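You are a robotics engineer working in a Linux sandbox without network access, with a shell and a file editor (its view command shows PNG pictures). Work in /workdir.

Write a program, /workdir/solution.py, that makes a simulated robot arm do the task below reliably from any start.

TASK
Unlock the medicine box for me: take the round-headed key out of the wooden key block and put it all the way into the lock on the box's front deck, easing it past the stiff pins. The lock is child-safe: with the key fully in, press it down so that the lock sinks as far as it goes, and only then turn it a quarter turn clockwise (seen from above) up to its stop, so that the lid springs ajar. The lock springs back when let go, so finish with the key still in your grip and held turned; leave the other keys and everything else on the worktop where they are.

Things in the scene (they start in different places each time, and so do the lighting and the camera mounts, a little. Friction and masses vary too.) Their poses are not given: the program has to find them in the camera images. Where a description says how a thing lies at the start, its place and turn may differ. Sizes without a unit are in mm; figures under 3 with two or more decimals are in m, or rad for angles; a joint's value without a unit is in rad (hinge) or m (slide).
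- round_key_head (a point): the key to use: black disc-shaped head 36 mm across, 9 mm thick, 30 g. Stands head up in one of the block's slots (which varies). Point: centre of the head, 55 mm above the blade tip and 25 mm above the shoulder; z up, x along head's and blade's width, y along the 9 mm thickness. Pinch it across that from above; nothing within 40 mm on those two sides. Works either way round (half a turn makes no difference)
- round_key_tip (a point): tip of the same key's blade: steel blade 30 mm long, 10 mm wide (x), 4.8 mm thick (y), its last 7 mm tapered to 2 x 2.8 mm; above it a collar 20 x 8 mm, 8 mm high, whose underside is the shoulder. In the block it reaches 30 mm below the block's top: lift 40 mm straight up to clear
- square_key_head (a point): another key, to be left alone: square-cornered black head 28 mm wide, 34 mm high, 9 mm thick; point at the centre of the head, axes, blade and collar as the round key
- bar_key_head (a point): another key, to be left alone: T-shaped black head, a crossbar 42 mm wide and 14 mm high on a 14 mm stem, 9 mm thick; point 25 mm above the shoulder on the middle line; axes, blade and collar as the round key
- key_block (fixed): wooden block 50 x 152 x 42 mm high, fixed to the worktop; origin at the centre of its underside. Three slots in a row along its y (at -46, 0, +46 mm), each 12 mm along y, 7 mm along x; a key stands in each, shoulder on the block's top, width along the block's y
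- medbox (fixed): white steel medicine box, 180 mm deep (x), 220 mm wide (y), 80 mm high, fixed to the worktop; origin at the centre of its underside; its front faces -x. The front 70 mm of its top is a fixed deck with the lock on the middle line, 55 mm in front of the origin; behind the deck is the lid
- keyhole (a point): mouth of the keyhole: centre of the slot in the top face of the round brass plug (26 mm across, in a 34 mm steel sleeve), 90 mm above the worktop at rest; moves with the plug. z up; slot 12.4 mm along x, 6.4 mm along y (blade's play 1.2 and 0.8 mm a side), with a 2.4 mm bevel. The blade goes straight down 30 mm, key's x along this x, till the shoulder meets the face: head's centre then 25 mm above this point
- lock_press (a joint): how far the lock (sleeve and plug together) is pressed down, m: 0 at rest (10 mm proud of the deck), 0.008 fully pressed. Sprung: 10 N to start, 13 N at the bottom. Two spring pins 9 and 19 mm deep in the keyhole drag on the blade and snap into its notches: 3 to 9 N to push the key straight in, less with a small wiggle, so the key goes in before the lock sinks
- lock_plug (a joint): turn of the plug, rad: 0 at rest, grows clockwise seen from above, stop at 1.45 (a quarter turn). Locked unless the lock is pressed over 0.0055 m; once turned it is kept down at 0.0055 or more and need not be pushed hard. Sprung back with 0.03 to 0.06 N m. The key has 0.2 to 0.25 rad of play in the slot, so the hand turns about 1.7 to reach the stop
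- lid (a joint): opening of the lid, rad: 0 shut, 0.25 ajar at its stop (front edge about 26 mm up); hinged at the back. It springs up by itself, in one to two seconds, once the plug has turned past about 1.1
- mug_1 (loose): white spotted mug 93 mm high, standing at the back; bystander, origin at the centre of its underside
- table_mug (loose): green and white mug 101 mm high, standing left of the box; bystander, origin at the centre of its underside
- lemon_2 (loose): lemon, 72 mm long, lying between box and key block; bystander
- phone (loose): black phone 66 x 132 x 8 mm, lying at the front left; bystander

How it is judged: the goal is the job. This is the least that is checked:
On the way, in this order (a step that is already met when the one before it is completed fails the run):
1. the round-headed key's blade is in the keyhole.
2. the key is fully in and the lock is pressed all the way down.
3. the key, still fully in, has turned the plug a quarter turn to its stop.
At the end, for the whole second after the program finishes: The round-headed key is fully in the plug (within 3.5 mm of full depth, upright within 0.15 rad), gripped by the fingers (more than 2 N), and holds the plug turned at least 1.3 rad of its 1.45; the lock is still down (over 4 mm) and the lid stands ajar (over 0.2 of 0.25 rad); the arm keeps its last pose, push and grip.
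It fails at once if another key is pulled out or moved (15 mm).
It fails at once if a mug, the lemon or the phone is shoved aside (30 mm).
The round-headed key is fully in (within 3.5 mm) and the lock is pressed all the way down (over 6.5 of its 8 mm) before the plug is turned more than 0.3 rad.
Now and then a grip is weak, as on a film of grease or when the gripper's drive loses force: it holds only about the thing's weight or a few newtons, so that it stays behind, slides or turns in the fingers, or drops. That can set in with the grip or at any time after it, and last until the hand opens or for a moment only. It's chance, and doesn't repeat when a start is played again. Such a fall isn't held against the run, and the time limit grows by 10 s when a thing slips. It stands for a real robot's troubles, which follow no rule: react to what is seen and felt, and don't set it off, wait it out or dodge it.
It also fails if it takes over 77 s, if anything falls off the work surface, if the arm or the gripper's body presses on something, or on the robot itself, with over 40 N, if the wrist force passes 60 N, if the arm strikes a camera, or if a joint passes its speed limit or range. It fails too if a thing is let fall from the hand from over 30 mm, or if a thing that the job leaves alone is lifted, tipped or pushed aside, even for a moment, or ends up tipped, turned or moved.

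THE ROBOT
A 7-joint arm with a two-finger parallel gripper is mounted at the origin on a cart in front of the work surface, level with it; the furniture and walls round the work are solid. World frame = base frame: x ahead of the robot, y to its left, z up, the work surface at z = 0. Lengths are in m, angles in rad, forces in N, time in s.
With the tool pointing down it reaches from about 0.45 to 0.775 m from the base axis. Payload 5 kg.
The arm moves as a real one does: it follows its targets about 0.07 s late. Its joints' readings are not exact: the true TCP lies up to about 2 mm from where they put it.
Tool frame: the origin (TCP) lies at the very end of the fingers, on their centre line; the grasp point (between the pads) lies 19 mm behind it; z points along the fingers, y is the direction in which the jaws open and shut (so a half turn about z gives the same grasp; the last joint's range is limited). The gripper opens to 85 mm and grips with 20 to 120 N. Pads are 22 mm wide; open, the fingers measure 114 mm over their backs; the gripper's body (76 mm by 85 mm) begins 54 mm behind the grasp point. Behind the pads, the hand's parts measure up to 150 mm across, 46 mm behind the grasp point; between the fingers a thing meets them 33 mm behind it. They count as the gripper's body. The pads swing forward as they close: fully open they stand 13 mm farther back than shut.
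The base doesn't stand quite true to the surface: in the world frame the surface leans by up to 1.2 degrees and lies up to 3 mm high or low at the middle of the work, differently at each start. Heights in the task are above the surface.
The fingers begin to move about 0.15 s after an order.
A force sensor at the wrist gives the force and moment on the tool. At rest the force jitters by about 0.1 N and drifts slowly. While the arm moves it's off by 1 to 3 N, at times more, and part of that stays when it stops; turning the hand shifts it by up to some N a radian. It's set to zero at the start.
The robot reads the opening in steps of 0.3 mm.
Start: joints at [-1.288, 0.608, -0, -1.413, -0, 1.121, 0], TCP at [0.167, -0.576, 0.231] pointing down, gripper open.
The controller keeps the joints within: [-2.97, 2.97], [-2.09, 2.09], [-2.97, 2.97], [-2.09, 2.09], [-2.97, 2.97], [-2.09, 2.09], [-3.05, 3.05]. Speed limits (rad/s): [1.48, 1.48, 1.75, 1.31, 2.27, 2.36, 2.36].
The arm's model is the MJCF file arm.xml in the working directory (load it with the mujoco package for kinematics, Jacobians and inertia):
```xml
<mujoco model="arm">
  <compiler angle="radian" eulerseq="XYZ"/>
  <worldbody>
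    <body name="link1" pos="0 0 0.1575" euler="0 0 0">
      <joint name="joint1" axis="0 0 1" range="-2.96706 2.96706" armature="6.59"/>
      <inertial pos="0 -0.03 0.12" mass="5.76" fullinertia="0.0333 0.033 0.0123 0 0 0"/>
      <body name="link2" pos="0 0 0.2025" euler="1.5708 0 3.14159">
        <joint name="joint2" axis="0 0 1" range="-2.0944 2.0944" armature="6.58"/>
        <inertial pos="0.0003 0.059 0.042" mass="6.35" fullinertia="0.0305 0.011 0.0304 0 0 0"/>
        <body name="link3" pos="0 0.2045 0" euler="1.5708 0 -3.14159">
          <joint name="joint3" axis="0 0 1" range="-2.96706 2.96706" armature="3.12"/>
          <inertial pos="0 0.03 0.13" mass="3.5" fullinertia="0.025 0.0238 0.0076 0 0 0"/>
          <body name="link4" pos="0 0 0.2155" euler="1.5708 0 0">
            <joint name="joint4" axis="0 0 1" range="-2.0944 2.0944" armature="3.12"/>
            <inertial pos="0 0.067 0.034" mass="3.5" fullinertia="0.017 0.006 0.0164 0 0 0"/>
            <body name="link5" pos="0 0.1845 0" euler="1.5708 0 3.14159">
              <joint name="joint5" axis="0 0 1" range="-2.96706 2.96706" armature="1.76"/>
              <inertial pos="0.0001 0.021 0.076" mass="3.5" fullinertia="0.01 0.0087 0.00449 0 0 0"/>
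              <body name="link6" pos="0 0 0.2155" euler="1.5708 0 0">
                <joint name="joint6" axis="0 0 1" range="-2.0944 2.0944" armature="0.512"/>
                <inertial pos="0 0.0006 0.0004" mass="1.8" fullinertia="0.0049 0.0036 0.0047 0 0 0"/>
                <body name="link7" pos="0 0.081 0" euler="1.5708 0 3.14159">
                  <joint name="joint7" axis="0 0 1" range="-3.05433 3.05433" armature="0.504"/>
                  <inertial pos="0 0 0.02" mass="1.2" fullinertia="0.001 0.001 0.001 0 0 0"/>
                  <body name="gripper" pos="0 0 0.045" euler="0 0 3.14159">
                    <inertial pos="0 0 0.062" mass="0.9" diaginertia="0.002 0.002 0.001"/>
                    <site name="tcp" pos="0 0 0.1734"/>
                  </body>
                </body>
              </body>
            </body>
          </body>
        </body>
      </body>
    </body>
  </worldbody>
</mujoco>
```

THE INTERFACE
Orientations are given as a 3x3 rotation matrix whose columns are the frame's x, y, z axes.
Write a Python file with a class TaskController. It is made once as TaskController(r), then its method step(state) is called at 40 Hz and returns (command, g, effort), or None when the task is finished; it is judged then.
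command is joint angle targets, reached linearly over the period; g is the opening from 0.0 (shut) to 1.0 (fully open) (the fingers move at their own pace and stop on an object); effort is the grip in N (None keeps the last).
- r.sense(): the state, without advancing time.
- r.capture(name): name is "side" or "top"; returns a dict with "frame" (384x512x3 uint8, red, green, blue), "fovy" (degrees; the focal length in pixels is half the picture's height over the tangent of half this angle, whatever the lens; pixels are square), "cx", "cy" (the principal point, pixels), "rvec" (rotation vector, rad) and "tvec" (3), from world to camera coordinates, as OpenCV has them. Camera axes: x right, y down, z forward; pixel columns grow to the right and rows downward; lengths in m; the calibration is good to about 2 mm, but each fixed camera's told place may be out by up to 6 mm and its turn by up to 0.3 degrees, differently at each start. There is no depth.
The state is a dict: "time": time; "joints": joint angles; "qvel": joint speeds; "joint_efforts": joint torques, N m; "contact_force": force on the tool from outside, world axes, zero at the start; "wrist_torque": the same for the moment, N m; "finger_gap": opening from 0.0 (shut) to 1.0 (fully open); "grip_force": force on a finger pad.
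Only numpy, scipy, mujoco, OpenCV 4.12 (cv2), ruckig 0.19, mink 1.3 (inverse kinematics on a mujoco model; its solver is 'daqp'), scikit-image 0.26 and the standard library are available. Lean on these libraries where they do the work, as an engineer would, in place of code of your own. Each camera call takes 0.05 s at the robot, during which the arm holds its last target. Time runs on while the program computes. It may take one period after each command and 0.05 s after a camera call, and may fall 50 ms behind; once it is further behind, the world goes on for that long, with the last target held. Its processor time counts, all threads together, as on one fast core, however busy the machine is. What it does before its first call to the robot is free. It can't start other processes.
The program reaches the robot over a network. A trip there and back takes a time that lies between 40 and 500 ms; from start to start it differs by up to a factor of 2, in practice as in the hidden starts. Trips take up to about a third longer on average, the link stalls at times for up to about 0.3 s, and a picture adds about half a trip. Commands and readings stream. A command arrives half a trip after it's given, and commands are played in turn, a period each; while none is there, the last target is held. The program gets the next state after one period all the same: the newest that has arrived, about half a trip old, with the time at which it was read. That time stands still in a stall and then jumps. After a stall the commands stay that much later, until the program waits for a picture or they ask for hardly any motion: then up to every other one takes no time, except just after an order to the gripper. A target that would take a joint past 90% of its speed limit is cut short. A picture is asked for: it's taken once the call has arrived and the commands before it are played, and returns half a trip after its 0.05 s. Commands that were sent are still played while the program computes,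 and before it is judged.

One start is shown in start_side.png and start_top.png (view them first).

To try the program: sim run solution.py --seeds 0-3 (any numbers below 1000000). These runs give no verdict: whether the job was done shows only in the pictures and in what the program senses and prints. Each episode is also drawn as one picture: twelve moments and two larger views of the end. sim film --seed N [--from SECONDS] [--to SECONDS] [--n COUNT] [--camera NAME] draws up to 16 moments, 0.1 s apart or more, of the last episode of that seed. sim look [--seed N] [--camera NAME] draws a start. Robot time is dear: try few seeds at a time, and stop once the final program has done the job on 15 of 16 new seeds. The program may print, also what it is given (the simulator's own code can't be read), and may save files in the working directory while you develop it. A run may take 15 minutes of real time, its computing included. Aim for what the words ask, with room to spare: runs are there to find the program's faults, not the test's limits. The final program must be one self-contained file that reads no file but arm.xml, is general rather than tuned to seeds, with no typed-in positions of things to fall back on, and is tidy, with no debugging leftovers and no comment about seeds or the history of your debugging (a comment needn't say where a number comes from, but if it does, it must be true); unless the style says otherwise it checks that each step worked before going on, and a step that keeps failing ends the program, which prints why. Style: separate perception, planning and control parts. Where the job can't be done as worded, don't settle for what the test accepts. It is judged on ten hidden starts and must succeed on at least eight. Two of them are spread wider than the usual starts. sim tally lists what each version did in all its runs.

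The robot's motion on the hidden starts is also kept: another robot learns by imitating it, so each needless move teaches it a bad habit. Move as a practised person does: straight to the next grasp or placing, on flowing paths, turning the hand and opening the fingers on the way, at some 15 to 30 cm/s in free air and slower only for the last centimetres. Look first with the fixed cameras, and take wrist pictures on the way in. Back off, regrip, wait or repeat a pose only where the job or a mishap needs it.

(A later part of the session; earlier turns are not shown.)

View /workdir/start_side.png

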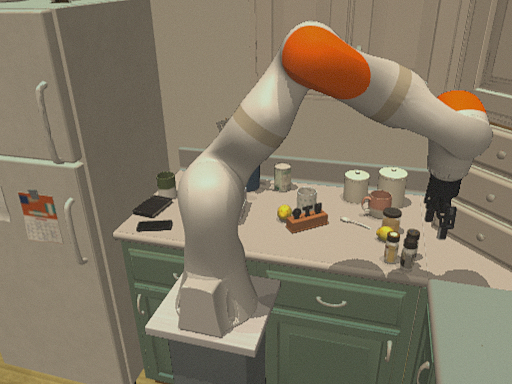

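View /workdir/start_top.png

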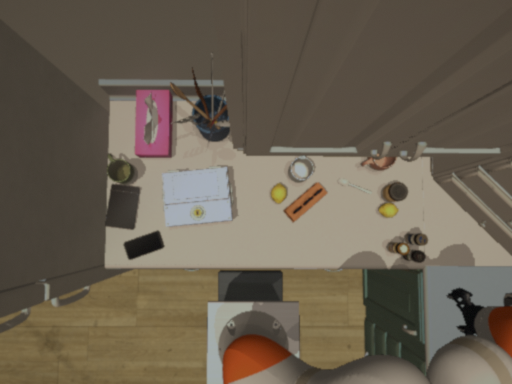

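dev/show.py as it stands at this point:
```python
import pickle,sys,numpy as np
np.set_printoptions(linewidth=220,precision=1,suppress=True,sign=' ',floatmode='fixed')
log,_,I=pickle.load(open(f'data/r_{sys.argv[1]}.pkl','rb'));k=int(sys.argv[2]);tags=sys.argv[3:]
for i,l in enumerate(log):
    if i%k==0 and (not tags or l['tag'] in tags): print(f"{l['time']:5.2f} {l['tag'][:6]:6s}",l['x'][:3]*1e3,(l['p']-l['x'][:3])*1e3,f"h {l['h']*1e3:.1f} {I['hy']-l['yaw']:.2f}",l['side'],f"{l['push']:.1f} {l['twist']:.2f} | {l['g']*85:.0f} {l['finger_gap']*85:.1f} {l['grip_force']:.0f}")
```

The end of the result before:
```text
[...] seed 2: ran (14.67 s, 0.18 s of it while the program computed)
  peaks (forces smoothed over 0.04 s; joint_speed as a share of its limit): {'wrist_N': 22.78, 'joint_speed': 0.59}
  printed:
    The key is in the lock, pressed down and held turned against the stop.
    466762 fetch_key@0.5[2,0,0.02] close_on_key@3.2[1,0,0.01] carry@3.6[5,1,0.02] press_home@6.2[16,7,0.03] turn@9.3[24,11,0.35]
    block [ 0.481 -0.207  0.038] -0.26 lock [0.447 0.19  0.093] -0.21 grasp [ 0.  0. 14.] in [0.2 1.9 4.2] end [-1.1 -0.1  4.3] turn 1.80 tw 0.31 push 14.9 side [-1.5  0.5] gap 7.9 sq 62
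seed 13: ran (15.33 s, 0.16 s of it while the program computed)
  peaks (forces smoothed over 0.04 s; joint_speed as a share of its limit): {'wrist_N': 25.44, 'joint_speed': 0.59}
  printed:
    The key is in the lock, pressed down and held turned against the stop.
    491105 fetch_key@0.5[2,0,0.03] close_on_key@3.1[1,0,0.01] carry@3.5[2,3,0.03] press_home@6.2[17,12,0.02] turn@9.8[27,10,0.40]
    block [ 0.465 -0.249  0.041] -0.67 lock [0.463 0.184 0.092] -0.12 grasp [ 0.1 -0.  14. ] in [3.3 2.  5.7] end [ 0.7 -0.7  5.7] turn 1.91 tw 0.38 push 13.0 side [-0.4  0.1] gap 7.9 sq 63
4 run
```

```bash
cd /workdir; python dev/show.py 327304 2 close_on_key carry | head -42; echo;  python dev/show.py 466762 1 close_on_key carry | sed -n 10,30p; echo; python dev/show.py 353231 3 turn | head -42;echo; python dev/show.py 491105 3 press_home turn | sed -n 8,84p
```

```text
 3.73 close_ [ 558.8 -225.2   58.2] [ 0.1  0.1  9.0] h -25.0 0.93 [ 0.5  0.0] -0.4 0.01 | 0 34.0 0
 3.76 close_ [ 558.8 -225.2   58.2] [ 0.2  0.1  6.5] h -27.5 0.93 [ 0.5 -0.0] -0.3 -0.01 | 0 34.0 0
 3.82 close_ [ 558.8 -225.2   58.2] [ 0.2  0.1  2.9] h -31.0 0.93 [ 0.3  0.0] -1.2 -0.00 | 0 34.0 0
 3.87 close_ [ 558.8 -225.2   58.2] [ 0.0  0.1  0.9] h -33.1 0.93 [ 0.0  0.0] -0.6 -0.00 | 0 34.0 0
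 3.91 close_ [ 558.8 -225.2   58.2] [-0.0  0.1  0.2] h -33.8 0.93 [-0.0  0.0] -0.4 0.01 | 0 34.0 0
 3.97 close_ [ 558.8 -225.2   58.2] [-0.1  0.1 -0.1] h -34.1 0.93 [-0.0 -0.0] 0.3 -0.03 | 0 34.0 0
 4.02 close_ [ 558.8 -225.2   58.2] [-0.0  0.0 -0.1] h -34.0 0.93 [-0.1 -0.1] 0.3 0.00 | 0 28.1 0
 4.07 close_ [ 558.8 -225.2   58.2] [-0.0 -0.0 -0.0] h -34.0 0.93 [-0.0  0.0] 0.3 0.01 | 0 20.7 0
 4.12 close_ [ 558.8 -225.2   58.2] [ 0.0  0.0  0.0] h -34.0 0.93 [-0.0 -0.0] 0.4 -0.01 | 0 13.3 0
 4.17 carry  [ 558.8 -225.2   58.2] [ 0.0 -0.0  0.1] h -33.9 0.93 [-0.4  0.3] 5.5 -0.02 | 0 7.9 61
 4.21 carry  [ 558.8 -225.2   58.5] [ 0.1  0.0 -0.2] h -33.9 0.93 [-0.4  0.2] 3.2 -0.02 | 0 7.9 60
 4.27 carry  [ 558.8 -225.2   59.5] [ 0.1 -0.1 -1.2] h -33.9 0.93 [-0.4  0.1] 3.5 -0.00 | 0 7.9 60
 4.31 carry  [ 558.8 -225.2   61.8] [ 0.1 -0.1 -3.5] h -33.9 0.93 [-0.4  0.2] 3.4 0.01 | 0 7.9 60
 4.37 carry  [ 558.8 -225.1   65.1] [ 0.0 -0.1 -6.9] h -33.9 0.93 [-0.4  0.2] 3.4 -0.01 | 0 7.9 60
 4.42 carry  [ 558.8 -225.1   69.0] [  0.1  -0.1 -10.7] h -33.9 0.93 [-0.3  0.2] 3.2 0.01 | 0 7.9 60
 4.47 carry  [ 558.8 -225.1   72.9] [  0.0  -0.1 -14.6] h -33.8 0.93 [-0.0 -0.0] -0.3 0.00 | 0 7.9 60
 4.53 carry  [ 558.8 -225.0   76.9] [ -0.1  -0.1 -18.0] h -33.2 0.93 [-0.0 -0.1] -0.9 -0.01 | 0 7.9 60
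 4.57 carry  [ 558.8 -225.0   80.9] [ -0.1  -0.2 -20.7] h -31.9 0.93 [ 0.1 -0.1] -1.0 -0.01 | 0 7.9 60
 4.62 carry  [ 558.8 -224.9   84.9] [ -0.0  -0.1 -21.6] h -28.9 0.93 [ 0.2  0.0] -0.8 0.00 | 0 7.9 60
 4.67 carry  [ 558.8 -224.9   88.8] [  0.1  -0.1 -22.0] h -25.3 0.93 [ 0.1  0.0] -0.5 -0.01 | 0 7.9 60
 4.72 carry  [ 558.8 -224.9   92.8] [  0.1  -0.1 -22.7] h -22.1 0.93 [-0.1  0.0] 0.3 0.01 | 0 7.9 60
 4.78 carry  [ 558.8 -224.8   96.8] [  0.1  -0.2 -22.0] h -17.4 0.93 [-0.3 -0.0] 0.2 -0.01 | 0 7.9 60
 4.83 carry  [ 558.8 -224.8  100.8] [ -0.0  -0.2 -22.0] h -13.4 0.93 [-0.5 -0.0] 0.6 0.00 | 0 7.9 60
 4.88 carry  [ 558.8 -224.7  104.7] [ -0.0  -0.2 -21.9] h -9.4 0.93 [-0.5  0.0] -0.1 -0.02 | 0 7.9 60
 4.92 carry  [ 558.7 -224.4  108.7] [  0.1  -0.5 -22.6] h -6.1 0.93 [-0.7  0.0] -0.4 -0.01 | 0 7.9 60
 4.97 carry  [ 558.2 -223.2  112.7] [  0.5  -1.7 -22.6] h -2.1 0.93 [-0.7  0.0] 0.5 0.01 | 0 7.9 60
 5.01 carry  [ 557.1 -220.7  116.6] [  1.7  -4.2 -23.2] h 1.3 0.93 [-0.6  0.0] -0.7 0.01 | 0 7.9 60
 5.07 carry  [ 555.2 -216.6  120.5] [  3.6  -8.3 -22.5] h 5.9 0.94 [-0.7  0.0] -0.4 0.01 | 0 7.9 60
 5.12 carry  [ 552.7 -210.8  124.5] [  6.1 -13.9 -22.5] h 9.8 0.94 [-0.7 -0.0] 0.5 -0.01 | 0 7.9 60
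 5.17 carry  [ 549.4 -203.5  128.4] [  9.3 -21.1 -22.4] h 13.8 0.94 [-0.7 -0.1] 0.7 -0.00 | 0 7.9 60
 5.22 carry  [ 545.4 -194.6  132.2] [ 13.0 -29.2 -21.6] h 18.5 0.93 [-0.7 -0.2] -0.2 -0.01 | 0 7.9 60
 5.28 carry  [ 540.7 -184.1  136.1] [ 16.9 -37.9 -21.6] h 22.4 0.93 [-0.0 -0.2] -0.6 -0.01 | 0 7.9 60
 5.33 carry  [ 535.4 -172.4  140.0] [ 20.6 -46.4 -21.5] h 26.4 0.92 [-0.1 -0.2] -0.4 -0.00 | 0 7.9 60
 5.38 carry  [ 529.8 -159.8  143.8] [ 24.1 -54.1 -21.4] h 30.3 0.90 [-0.0 -0.2] -0.2 -0.01 | 0 7.9 60
 5.42 carry  [ 524.0 -147.0  147.7] [ 26.9 -60.4 -21.4] h 34.3 0.88 [ 0.0 -0.1] -0.3 -0.01 | 0 7.9 60
 5.47 carry  [ 518.3 -134.2  151.5] [ 29.1 -65.1 -21.3] h 38.3 0.85 [ 0.6 -0.5] -0.4 -0.02 | 0 7.9 60
 5.52 carry  [ 512.5 -121.5  155.4] [ 31.5 -70.1 -21.8] h 41.7 0.82 [-0.2  0.0] 3.1 0.01 | 0 7.9 60
 5.57 carry  [ 506.8 -108.7  159.1] [ 32.2 -71.9 -21.8] h 45.6 0.79 [ 0.1  0.2] 0.3 0.01 | 0 7.9 60
 5.62 carry  [501.1 -95.9 162.3] [ 31.6 -70.5 -20.5] h 50.2 0.74 [ 0.2  0.2] 0.9 0.01 | 0 7.9 60
 5.67 carry  [495.3 -83.1 164.5] [ 31.7 -70.5 -18.8] h 54.2 0.70 [ 0.2  0.3] -0.2 0.01 | 0 7.9 60
 5.71 carry  [489.6 -70.4 165.4] [ 33.6 -74.8 -17.2] h 56.8 0.67 [ 0.2  0.3] -0.3 0.01 | 0 7.9 60
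 5.77 carry  [483.8 -57.6 165.6] [ 32.7 -72.5 -12.8] h 61.5 0.62 [ 0.2  0.1] 0.6 0.00 | 0 7.9 60

 3.45 close_ [ 481.3 -207.2   52.1] [-0.0 -0.0 -0.0] h -34.0 1.62 [ 0.0  0.0] 0.9 0.01 | 0 23.3 0
 3.48 close_ [ 481.3 -207.2   52.1] [-0.0  0.0 -0.0] h -34.0 1.62 [-0.0 -0.0] 0.6 0.00 | 0 19.6 0
 3.50 close_ [ 481.3 -207.2   52.1] [-0.0  0.0 -0.0] h -34.0 1.62 [ 0.0 -0.0] 0.6 -0.00 | 0 15.9 0
 3.52 close_ [ 481.3 -207.2   52.1] [ 0.0 -0.0  0.0] h -34.0 1.62 [ 0.1  0.0] 0.4 0.01 | 0 12.2 0
 3.54 close_ [ 481.3 -207.2   52.1] [ 0.0 -0.0 -0.0] h -34.0 1.62 [ 0.0 -0.0] 0.9 0.00 | 0 9.6 0
 3.58 carry  [ 481.3 -207.2   52.1] [ 0.1 -0.0  0.0] h -33.9 1.62 [-0.5  0.3] 5.2 0.00 | 0 7.9 61
 3.61 carry  [ 481.3 -207.2   52.2] [ 0.0  0.0 -0.0] h -33.9 1.62 [-0.4  0.2] 3.7 0.00 | 0 7.9 61
 3.62 carry  [ 481.3 -207.2   52.4] [ 0.1  0.0 -0.2] h -33.9 1.62 [-0.4  0.2] 3.7 0.00 | 0 7.9 61
 3.65 carry  [ 481.3 -207.2   52.8] [ 0.0 -0.0 -0.6] h -33.9 1.62 [-0.5  0.2] 3.7 0.02 | 0 7.9 61
 3.67 carry  [ 481.3 -207.3   53.5] [ 0.0  0.0 -1.3] h -33.9 1.62 [-0.4  0.2] 3.9 -0.01 | 0 7.9 61
 3.70 carry  [ 481.3 -207.3   54.4] [ 0.0  0.0 -2.3] h -33.9 1.62 [-0.5  0.2] 3.8 0.01 | 0 7.9 61
 3.73 carry  [ 481.3 -207.3   55.8] [ 0.1  0.0 -3.6] h -33.9 1.62 [-0.4  0.2] 3.3 0.01 | 0 7.9 61
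 3.76 carry  [ 481.3 -207.3   57.5] [ 0.0  0.1 -5.3] h -33.9 1.62 [-0.0 -0.0] 0.2 0.00 | 0 7.9 60
 3.77 carry  [ 481.3 -207.4   59.6] [ 0.1  0.1 -7.3] h -33.8 1.62 [ 0.0 -0.1] 0.0 -0.01 | 0 7.9 60
 3.80 carry  [ 481.2 -207.4   62.1] [ 0.1  0.2 -9.6] h -33.6 1.62 [ 0.0 -0.0] -0.1 -0.01 | 0 7.9 60
 3.83 carry  [ 481.2 -207.5   65.0] [  0.0   0.3 -12.1] h -33.2 1.62 [-0.0 -0.0] -0.4 -0.00 | 0 7.9 60
 3.85 carry  [ 481.2 -207.5   68.2] [ -0.0   0.3 -14.6] h -32.5 1.62 [-0.0 -0.0] -0.3 0.01 | 0 7.9 60
 3.88 carry  [ 481.2 -207.6   71.8] [  0.0   0.4 -17.2] h -31.5 1.62 [ 0.5 -0.1] -0.8 -0.00 | 0 7.9 60
 3.91 carry  [ 481.1 -207.7   75.7] [  0.0   0.4 -19.3] h -29.6 1.62 [ 0.6 -0.1] -0.7 0.00 | 0 7.9 60
 3.92 carry  [ 481.1 -207.7   79.8] [  0.1   0.5 -22.2] h -28.4 1.62 [ 0.6 -0.2] -0.9 -0.02 | 0 7.9 60
 3.96 carry  [ 481.1 -207.8   84.2] [  0.1   0.5 -23.7] h -25.6 1.62 [ 0.7 -0.1] -1.3 -0.01 | 0 7.9 60

 9.74 turn   [ 498.3  148.3   95.1] [ 0.2  0.1  0.8] h 6.3 -0.00 [-3.0 -0.2] 17.6 0.01 | 0 7.9 63
 9.82 turn   [ 498.3  148.3   95.3] [ 0.2  0.1  0.6] h 6.2 -0.00 [-3.7 -0.5] 21.3 0.01 | 0 7.9 64
 9.89 turn   [ 498.2  148.3   95.3] [ 0.3  0.1  0.4] h 6.1 -0.00 [-4.6 -0.7] 25.3 0.01 | 0 7.9 65
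 9.97 turn   [ 498.2  148.3   95.4] [ 0.3  0.1  0.3] h 6.1 0.00 [-4.6 -0.7] 24.9 0.01 | 0 7.9 65
10.04 turn   [ 498.2  148.3   95.4] [ 0.3  0.1  0.3] h 6.1 0.00 [-3.3 -0.0] 21.3 0.00 | 0 7.9 64
10.12 turn   [ 498.2  148.3   95.5] [ 0.3  0.2  0.3] h 6.2 0.02 [-3.1  0.7] 19.5 0.03 | 0 7.9 64
10.18 turn   [ 498.2  148.3   95.5] [ 0.3  0.2  0.3] h 6.2 0.06 [-3.2  1.9] 18.9 0.03 | 0 7.9 64
10.27 turn   [ 498.0  148.4   95.5] [ 0.4  0.2  0.4] h 6.3 0.12 [-3.4  3.4] 18.0 0.04 | 0 7.9 63
10.34 turn   [ 497.9  148.6   95.5] [ 0.5  0.1  0.4] h 6.3 0.20 [-4.1  4.4] 17.2 0.04 | 0 7.9 63
10.40 turn   [ 497.7  148.8   95.6] [ 0.6  0.0  0.3] h 6.2 0.28 [-4.1  5.5] 16.5 0.03 | 0 7.9 63
10.48 turn   [ 497.6  149.0   95.6] [ 0.6 -0.0  0.3] h 6.3 0.39 [-3.4  6.2] 15.7 0.01 | 0 7.9 63
10.56 turn   [ 497.5  149.3   95.6] [ 0.7 -0.1  0.4] h 6.3 0.50 [-2.1  6.6] 13.7 0.03 | 0 7.9 63
10.64 turn   [ 497.4  149.5   95.6] [ 0.6 -0.1  0.4] h 6.3 0.61 [-1.3  5.4] 13.4 0.05 | 0 7.9 63
10.72 turn   [ 497.5  149.7   95.6] [ 0.5 -0.2  0.4] h 6.3 0.72 [ 3.6  3.8] 12.4 0.03 | 0 7.9 63
10.80 turn   [ 497.9  150.0   95.6] [ 0.3 -0.3  0.4] h 6.4 0.83 [ 3.1  1.1] 11.6 0.05 | 0 7.9 63
10.87 turn   [ 498.2  150.0   95.6] [-0.0 -0.3  0.4] h 6.4 0.93 [ 3.6  0.5] 12.3 0.05 | 0 7.9 63
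10.94 turn   [ 498.6  150.0   95.6] [-0.1 -0.1  0.4] h 6.4 1.03 [ 5.4 -1.9] 12.9 0.01 | 0 7.9 63
11.03 turn   [ 498.9  149.8   95.7] [-0.1  0.1  0.4] h 6.4 1.15 [ 3.5 -3.3] 13.1 0.00 | 0 7.9 63
11.09 turn   [ 498.9  149.7   95.7] [-0.0  0.2  0.4] h 6.4 1.24 [ 2.4 -2.9] 13.2 -0.01 | 0 7.9 63
11.17 turn   [ 498.9  149.7   95.7] [ 0.2  0.2  0.4] h 6.4 1.34 [ 0.2 -2.0] 13.0 -0.03 | 0 7.9 63
11.23 turn   [ 498.9  149.7   95.7] [ 0.2  0.2  0.4] h 6.4 1.43 [-1.1 -0.2] 13.6 -0.04 | 0 7.9 63
11.32 turn   [ 498.9  149.7   95.6] [ 0.2  0.2  0.3] h 6.4 1.54 [-1.7  1.1] 13.7 -0.05 | 0 7.9 63
11.39 turn   [ 498.9  149.7   95.6] [ 0.3  0.2  0.4] h 6.4 1.61 [-1.9  1.3] 13.1 -0.08 | 0 7.9 63
11.47 turn   [ 498.9  149.7   95.6] [ 0.2  0.2  0.3] h 6.3 1.66 [-1.8  1.3] 13.1 -0.07 | 0 7.9 63
11.55 turn   [ 498.9  149.7   95.6] [ 0.3  0.2  0.3] h 6.4 1.69 [-1.7  1.3] 13.8 -0.05 | 0 7.9 63
11.62 turn   [ 498.9  149.7   95.6] [ 0.3  0.2  0.3] h 6.4 1.71 [-1.3  1.4] 13.0 -0.02 | 0 7.9 63
11.69 turn   [ 498.9  149.8   95.6] [ 0.4  0.2  0.4] h 6.4 1.74 [-1.3  1.6] 13.3 0.03 | 0 7.9 63
11.77 turn   [ 498.8  149.8   95.6] [ 0.4  0.2  0.4] h 6.4 1.77 [-1.1  1.8] 14.1 0.08 | 0 7.9 63
11.85 turn   [ 498.8  149.9   95.7] [ 0.4  0.2  0.4] h 6.4 1.80 [-1.1  2.0] 14.9 0.13 | 0 7.9 63
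11.92 turn   [ 498.8  149.9   95.7] [ 0.5  0.1  0.4] h 6.4 1.82 [-0.9  2.0] 15.1 0.16 | 0 7.9 63
11.99 turn   [ 498.8  150.0   95.7] [ 0.5  0.1  0.4] h 6.5 1.85 [-0.4  1.5] 14.3 0.21 | 0 7.9 63
12.07 turn   [ 498.7  150.1   95.7] [ 0.5  0.1  0.4] h 6.5 1.87 [-0.2  1.6] 14.6 0.24 | 0 7.9 63
12.14 turn   [ 498.8  150.2   95.7] [ 0.5 -0.0  0.4] h 6.5 1.90 [ 0.3  1.4] 14.0 0.29 | 0 7.9 63
12.22 turn   [ 498.8  150.4   95.7] [ 0.4 -0.1  0.4] h 6.5 1.92 [ 0.6  0.9] 13.5 0.29 | 0 7.9 63
12.30 turn   [ 498.8  150.4   95.7] [ 0.4 -0.1  0.4] h 6.5 1.92 [ 0.7  0.2] 13.4 0.29 | 0 7.9 63
12.37 turn   [ 498.8  150.4   95.7] [ 0.4  0.0  0.4] h 6.5 1.92 [ 0.6 -0.7] 13.1 0.30 | 0 7.9 63
12.44 turn   [ 498.8  150.3   95.7] [ 0.4  0.1  0.4] h 6.5 1.92 [ 0.2 -1.4] 13.5 0.30 | 0 7.9 63
12.52 turn   [ 498.9  150.3   95.7] [ 0.4  0.1  0.4] h 6.5 1.92 [ 0.1 -1.4] 13.5 0.29 | 0 7.9 63
12.59 turn   [ 498.9  150.3   95.7] [ 0.4  0.1  0.4] h 6.5 1.92 [ 0.2 -1.4] 13.4 0.30 | 0 7.9 63
12.67 turn   [ 498.9  150.3   95.7] [ 0.5  0.1  0.4] h 6.5 1.92 [ 0.1 -1.1] 13.5 0.28 | 0 7.9 63
12.74 turn   [ 498.9  150.3   95.7] [ 0.4  0.1  0.4] h 6.5 1.92 [ 0.2 -1.5] 13.0 0.30 | 0 7.9 63
12.82 turn   [ 498.9  150.2   95.7] [ 0.4  0.1  0.4] h 6.5 1.92 [ 0.2 -1.3] 13.4 0.29 | 0 7.9 63

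 6.76 press_ [ 463.6  183.4  135.1] [ 0.1 -0.0  4.2] h 47.7 0.00 [-0.0  0.1] -0.1 -0.01 | 0 7.9 61
 6.78 press_ [ 463.6  183.4  133.6] [ 0.1 -0.0  5.2] h 47.2 -0.00 [-0.0  0.0] -0.1 0.01 | 0 7.9 61
 6.78 press_ [ 463.6  183.4  132.1] [ 0.1 -0.0  6.7] h 47.2 -0.00 [-0.0  0.0] -0.1 0.01 | 0 7.9 61
 6.99 press_ [ 463.6  183.5  130.6] [ 0.0 -0.0  5.5] h 44.5 -0.00 [ 0.0 -0.0] 0.0 -0.01 | 0 7.9 61
 7.06 press_ [ 463.5  183.5  129.1] [ 0.1 -0.0  6.7] h 44.2 -0.00 [ 0.0 -0.0] 0.7 0.00 | 0 7.9 61
 7.13 press_ [ 463.5  183.5  127.6] [ 0.1 -0.0  6.9] h 42.9 -0.00 [-0.0  0.0] 0.0 0.01 | 0 7.9 61
 7.22 press_ [ 463.5  183.5  126.1] [ 0.1 -0.0  6.7] h 41.2 -0.00 [ 0.2  1.7] 0.5 -0.02 | 0 7.9 61
 7.29 press_ [ 463.5  183.7  124.6] [ 0.2 -0.1  6.7] h 39.7 -0.00 [ 1.0  3.7] 1.9 -0.03 | 0 7.9 61
 7.37 press_ [ 463.7  184.0  123.3] [ 0.3 -0.3  6.7] h 38.4 -0.00 [ 3.9  4.0] 4.6 -0.03 | 0 7.9 61
 7.43 press_ [ 464.1  184.4  122.2] [ 0.2 -0.5  6.6] h 37.2 -0.00 [ 6.5  4.3] 6.9 -0.03 | 0 7.9 62
 7.52 press_ [ 464.7  184.7  121.5] [ 0.0 -0.7  5.8] h 35.7 -0.00 [ 8.7  4.3] 9.5 -0.04 | 0 7.9 62
 7.59 press_ [ 465.1  184.9  121.0] [-0.3 -0.7  4.9] h 34.2 0.00 [ 10.1   3.4] 9.7 -0.04 | 0 7.9 62
 7.65 press_ [ 465.5  185.0  120.9] [-0.5 -0.7  3.9] h 33.1 0.00 [ 10.7   2.2] 9.8 -0.03 | 0 7.9 62
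 7.73 press_ [ 466.0  185.0  120.6] [-0.6 -0.5  2.7] h 31.7 0.00 [ 11.9   1.2] 1.3 -0.02 | 0 7.9 61
 7.82 press_ [ 466.3  185.0  120.0] [-0.6 -0.3  2.2] h 30.6 0.00 [ 9.5 -1.0] 2.5 -0.02 | 0 7.9 61
 7.89 press_ [ 466.4  185.0  119.1] [-0.5 -0.1  2.4] h 29.9 0.00 [ 7.1 -1.0] 2.6 -0.01 | 0 7.9 61
 7.97 press_ [ 466.5  185.0  117.8] [-0.4 -0.0  3.3] h 29.5 0.00 [ 5.4 -0.8] 2.1 -0.02 | 0 7.9 61
 8.04 press_ [ 466.5  185.0  116.4] [-0.2  0.0  4.5] h 29.3 0.00 [ 3.3 -0.5] 2.2 0.01 | 0 7.9 61
 8.12 press_ [ 466.5  185.0  114.9] [-0.0  0.1  5.5] h 28.8 0.00 [ 1.9 -0.3] 1.6 -0.01 | 0 7.9 61
 8.19 press_ [ 466.5  185.0  113.4] [ 0.0  0.0  6.2] h 28.0 0.00 [ 1.1 -0.1] 1.4 -0.00 | 0 7.9 61
 8.26 press_ [ 466.6  185.0  111.9] [ 0.0  0.0  6.7] h 27.0 0.00 [ 1.2 -0.1] 0.6 -0.03 | 0 7.9 61
 8.34 press_ [ 466.5  185.0  110.4] [ 0.1 -0.0  6.7] h 25.5 0.00 [ 1.0 -0.0] 0.5 0.00 | 0 7.9 61
 8.41 press_ [ 466.5  185.0  108.9] [ 0.1 -0.0  6.9] h 24.2 -0.00 [ 0.7 -0.1] 0.6 0.01 | 0 7.9 61
 8.48 press_ [ 466.5  185.0  107.4] [ 0.1 -0.0  6.9] h 22.7 -0.00 [ 0.2 -0.0] 1.8 0.00 | 0 7.9 61
 8.57 press_ [ 466.5  185.0  105.9] [ 0.1 -0.0  6.7] h 21.0 -0.00 [-0.2 -0.0] 2.2 -0.02 | 0 7.9 61
 8.63 press_ [ 466.4  185.1  104.4] [ 0.1  0.0  6.9] h 19.7 -0.00 [-0.4  0.1] 2.5 -0.01 | 0 7.9 61
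 8.71 press_ [ 466.4  185.1  102.9] [ 0.1  0.0  6.9] h 18.2 -0.00 [-0.5  0.1] 2.6 -0.01 | 0 7.9 61
 8.78 press_ [ 466.4  185.1  101.4] [ 0.2 -0.0  6.9] h 16.6 -0.00 [ 0.2  0.0] 0.1 -0.02 | 0 7.9 61
 8.87 press_ [ 466.4  185.1   99.9] [ 0.1 -0.0  6.7] h 15.0 -0.00 [ 0.0 -0.0] 1.1 -0.02 | 0 7.9 61
 8.94 press_ [ 466.3  185.1   98.5] [ 0.2  0.0  6.7] h 13.6 -0.00 [-1.3 -0.4] 9.2 -0.00 | 0 7.9 62
 9.02 press_ [ 466.3  185.1   97.9] [ 0.2  0.0  5.9] h 12.2 -0.00 [-1.6 -0.4] 9.9 -0.00 | 0 7.9 62
 9.09 press_ [ 466.3  185.1   97.7] [ 0.2  0.0  4.6] h 10.7 -0.00 [-1.8 -0.5] 10.4 -0.00 | 0 7.9 62
 9.17 press_ [ 466.3  185.1   97.6] [ 0.1  0.1  3.1] h 9.2 -0.00 [-1.8 -0.5] 11.0 0.01 | 0 7.9 62
 9.23 press_ [ 466.3  185.1   97.6] [ 0.1  0.0  1.9] h 7.9 -0.00 [-1.8 -0.6] 11.2 0.00 | 0 7.9 62
 9.32 press_ [ 466.3  185.1   97.6] [ 0.1  0.0  0.8] h 6.8 -0.00 [-1.7 -0.5] 11.6 0.01 | 0 7.9 62
 9.39 press_ [ 466.3  185.1   97.4] [ 0.1  0.1  0.6] h 6.4 -0.00 [-1.8 -0.6] 11.9 0.00 | 0 7.9 62
 9.47 press_ [ 466.3  185.1   97.2] [ 0.1  0.1  0.7] h 6.3 0.00 [-2.0 -0.5] 12.0 0.00 | 0 7.9 62
 9.54 press_ [ 466.3  185.1   97.0] [ 0.1  0.0  0.8] h 6.2 -0.00 [-2.0 -0.7] 12.0 0.01 | 0 7.9 62
 9.62 press_ [ 466.3  185.1   96.8] [ 0.2  0.1  0.8] h 6.0 -0.00 [-2.0 -0.6] 12.2 0.00 | 0 7.9 62
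 9.68 press_ [ 466.3  185.1   96.6] [ 0.2  0.0  0.8] h 5.8 -0.00 [-2.0 -0.6] 12.4 -0.00 | 0 7.9 62
 9.76 press_ [ 466.3  185.1   96.4] [ 0.2  0.1  0.8] h 5.7 -0.00 [-2.7 -0.9] 16.9 0.01 | 0 7.9 63
 9.83 turn   [ 466.3  185.1   96.6] [ 0.2  0.1  0.6] h 5.6 -0.00 [-3.5 -1.2] 20.9 0.01 | 0 7.9 64
 9.92 turn   [ 466.2  185.1   96.7] [ 0.3  0.1  0.4] h 5.4 0.00 [-4.3 -1.5] 25.6 0.01 | 0 7.9 64
 9.99 turn   [ 466.2  185.1   96.7] [ 0.3  0.1  0.3] h 5.4 0.00 [-4.3 -1.5] 24.6 0.03 | 0 7.9 64
10.07 turn   [ 466.2  185.1   96.8] [ 0.3  0.1  0.3] h 5.5 0.01 [-2.9 -1.2] 21.4 0.00 | 0 7.9 64
10.14 turn   [ 466.2  185.1   96.8] [ 0.3  0.1  0.3] h 5.5 0.03 [-2.7 -0.8] 19.6 0.03 | 0 7.9 64
10.22 turn   [ 466.2  185.1   96.8] [ 0.3  0.1  0.3] h 5.6 0.07 [-2.6  0.2] 18.1 0.02 | 0 7.9 63
10.29 turn   [ 466.2  185.1   96.8] [ 0.3  0.2  0.3] h 5.6 0.13 [-2.2  0.4] 18.0 0.03 | 0 7.9 63
10.37 turn   [ 466.2  185.1   96.9] [ 0.3  0.1  0.3] h 5.6 0.22 [-2.4 -1.9] 18.2 0.06 | 0 7.9 63
10.43 turn   [ 466.2  185.0   96.9] [ 0.2  0.0  0.3] h 5.6 0.30 [-2.9 -2.8] 17.9 0.05 | 0 7.9 63
10.51 turn   [ 466.1  184.9   96.9] [ 0.3  0.1  0.3] h 5.6 0.41 [-3.6 -3.9] 19.5 0.06 | 0 7.9 63
10.59 turn   [ 465.9  184.7   96.9] [ 0.3  0.1  0.3] h 5.6 0.52 [-4.7 -6.3] 20.1 0.09 | 0 7.9 64
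10.67 turn   [ 465.7  184.4   96.9] [ 0.4  0.2  0.3] h 5.6 0.63 [-4.6 -7.6] 20.3 0.11 | 0 7.9 64
10.74 turn   [ 465.6  184.0   96.9] [ 0.5  0.4  0.3] h 5.6 0.73 [-0.8 -9.9] 17.5 0.10 | 0 7.9 63
10.82 turn   [ 465.5  183.7   96.9] [ 0.5  0.4  0.3] h 5.6 0.84 [-2.4 -9.0] 18.2 0.09 | 0 7.9 63
10.88 turn   [ 465.4  183.3   96.9] [ 0.5  0.5  0.3] h 5.7 0.93 [-0.3 -9.4] 18.0 0.07 | 0 7.9 63
10.88 turn   [ 465.4  183.1   97.0] [ 0.5  0.7  0.3] h 5.7 0.93 [-0.3 -9.4] 18.0 0.07 | 0 7.9 63
11.03 turn   [ 465.4  182.8   97.0] [ 0.4  0.5  0.3] h 5.7 1.10 [ 0.1 -8.3] 16.8 0.00 | 0 7.9 63
11.12 turn   [ 465.4  182.6   97.0] [ 0.3  0.5  0.3] h 5.7 1.16 [-1.1 -7.3] 17.5 0.03 | 0 7.9 63
11.19 turn   [ 465.4  182.5   97.0] [ 0.3  0.3  0.3] h 5.7 1.26 [-3.1 -5.9] 18.0 0.01 | 0 7.9 63
11.27 turn   [ 465.2  182.4   97.0] [ 0.2  0.3  0.3] h 5.7 1.37 [-5.6 -3.6] 19.8 -0.01 | 0 7.9 63
11.34 turn   [ 465.0  182.3   97.0] [ 0.3  0.3  0.3] h 5.7 1.47 [-7.4 -1.6] 19.6 -0.02 | 0 7.9 64
11.42 turn   [ 464.6  182.3   97.0] [ 0.4  0.3  0.3] h 5.6 1.55 [-9.0 -0.3] 20.5 -0.01 | 0 7.9 64
11.48 turn   [ 464.3  182.3   97.0] [ 0.6  0.3  0.2] h 5.6 1.61 [-9.8  0.6] 20.3 0.00 | 0 7.9 64
11.56 turn   [ 464.0  182.3   97.0] [ 0.6  0.2  0.2] h 5.6 1.66 [-9.1  1.5] 19.7 0.00 | 0 7.9 64
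11.64 turn   [ 463.9  182.3   97.0] [ 0.6  0.2  0.3] h 5.7 1.69 [-6.9  2.3] 17.3 0.02 | 0 7.9 63
11.71 turn   [ 463.7  182.4   97.0] [ 0.6  0.2  0.3] h 5.7 1.72 [-5.7  2.8] 16.1 0.05 | 0 7.9 63
11.79 turn   [ 463.7  182.4   97.0] [ 0.4  0.1  0.3] h 5.7 1.75 [-4.1  2.1] 15.8 0.08 | 0 7.9 63
11.87 turn   [ 463.6  182.5   97.0] [ 0.4  0.2  0.3] h 5.7 1.77 [-3.8  1.9] 15.9 0.12 | 0 7.9 63
11.93 turn   [ 463.6  182.5   97.0] [ 0.4  0.2  0.3] h 5.7 1.79 [-3.5  1.7] 16.8 0.17 | 0 7.9 63
12.01 turn   [ 463.5  182.5   97.0] [ 0.4  0.2  0.3] h 5.8 1.82 [-3.5  2.1] 17.1 0.21 | 0 7.9 63
12.09 turn   [ 463.4  182.6   97.0] [ 0.3  0.2  0.3] h 5.7 1.85 [-3.6  2.0] 17.2 0.28 | 0 7.9 63
12.17 turn   [ 463.4  182.6   97.1] [ 0.3  0.2  0.3] h 5.7 1.88 [-3.6  1.6] 17.4 0.30 | 0 7.9 63
12.23 turn   [ 463.3  182.6   97.1] [ 0.3  0.2  0.3] h 5.8 1.90 [-3.5  1.4] 17.3 0.34 | 0 7.9 63
12.32 turn   [ 463.3  182.6   97.1] [ 0.3  0.2  0.3] h 5.8 1.91 [-2.5  0.8] 16.1 0.34 | 0 7.9 63
12.38 turn   [ 463.3  182.6   97.1] [ 0.3  0.2  0.3] h 5.8 1.91 [-2.1  1.1] 15.3 0.34 | 0 7.9 63
12.47 turn   [ 463.3  182.6   97.1] [ 0.3  0.2  0.3] h 5.8 1.91 [-1.8  0.9] 15.2 0.34 | 0 7.9 63
```

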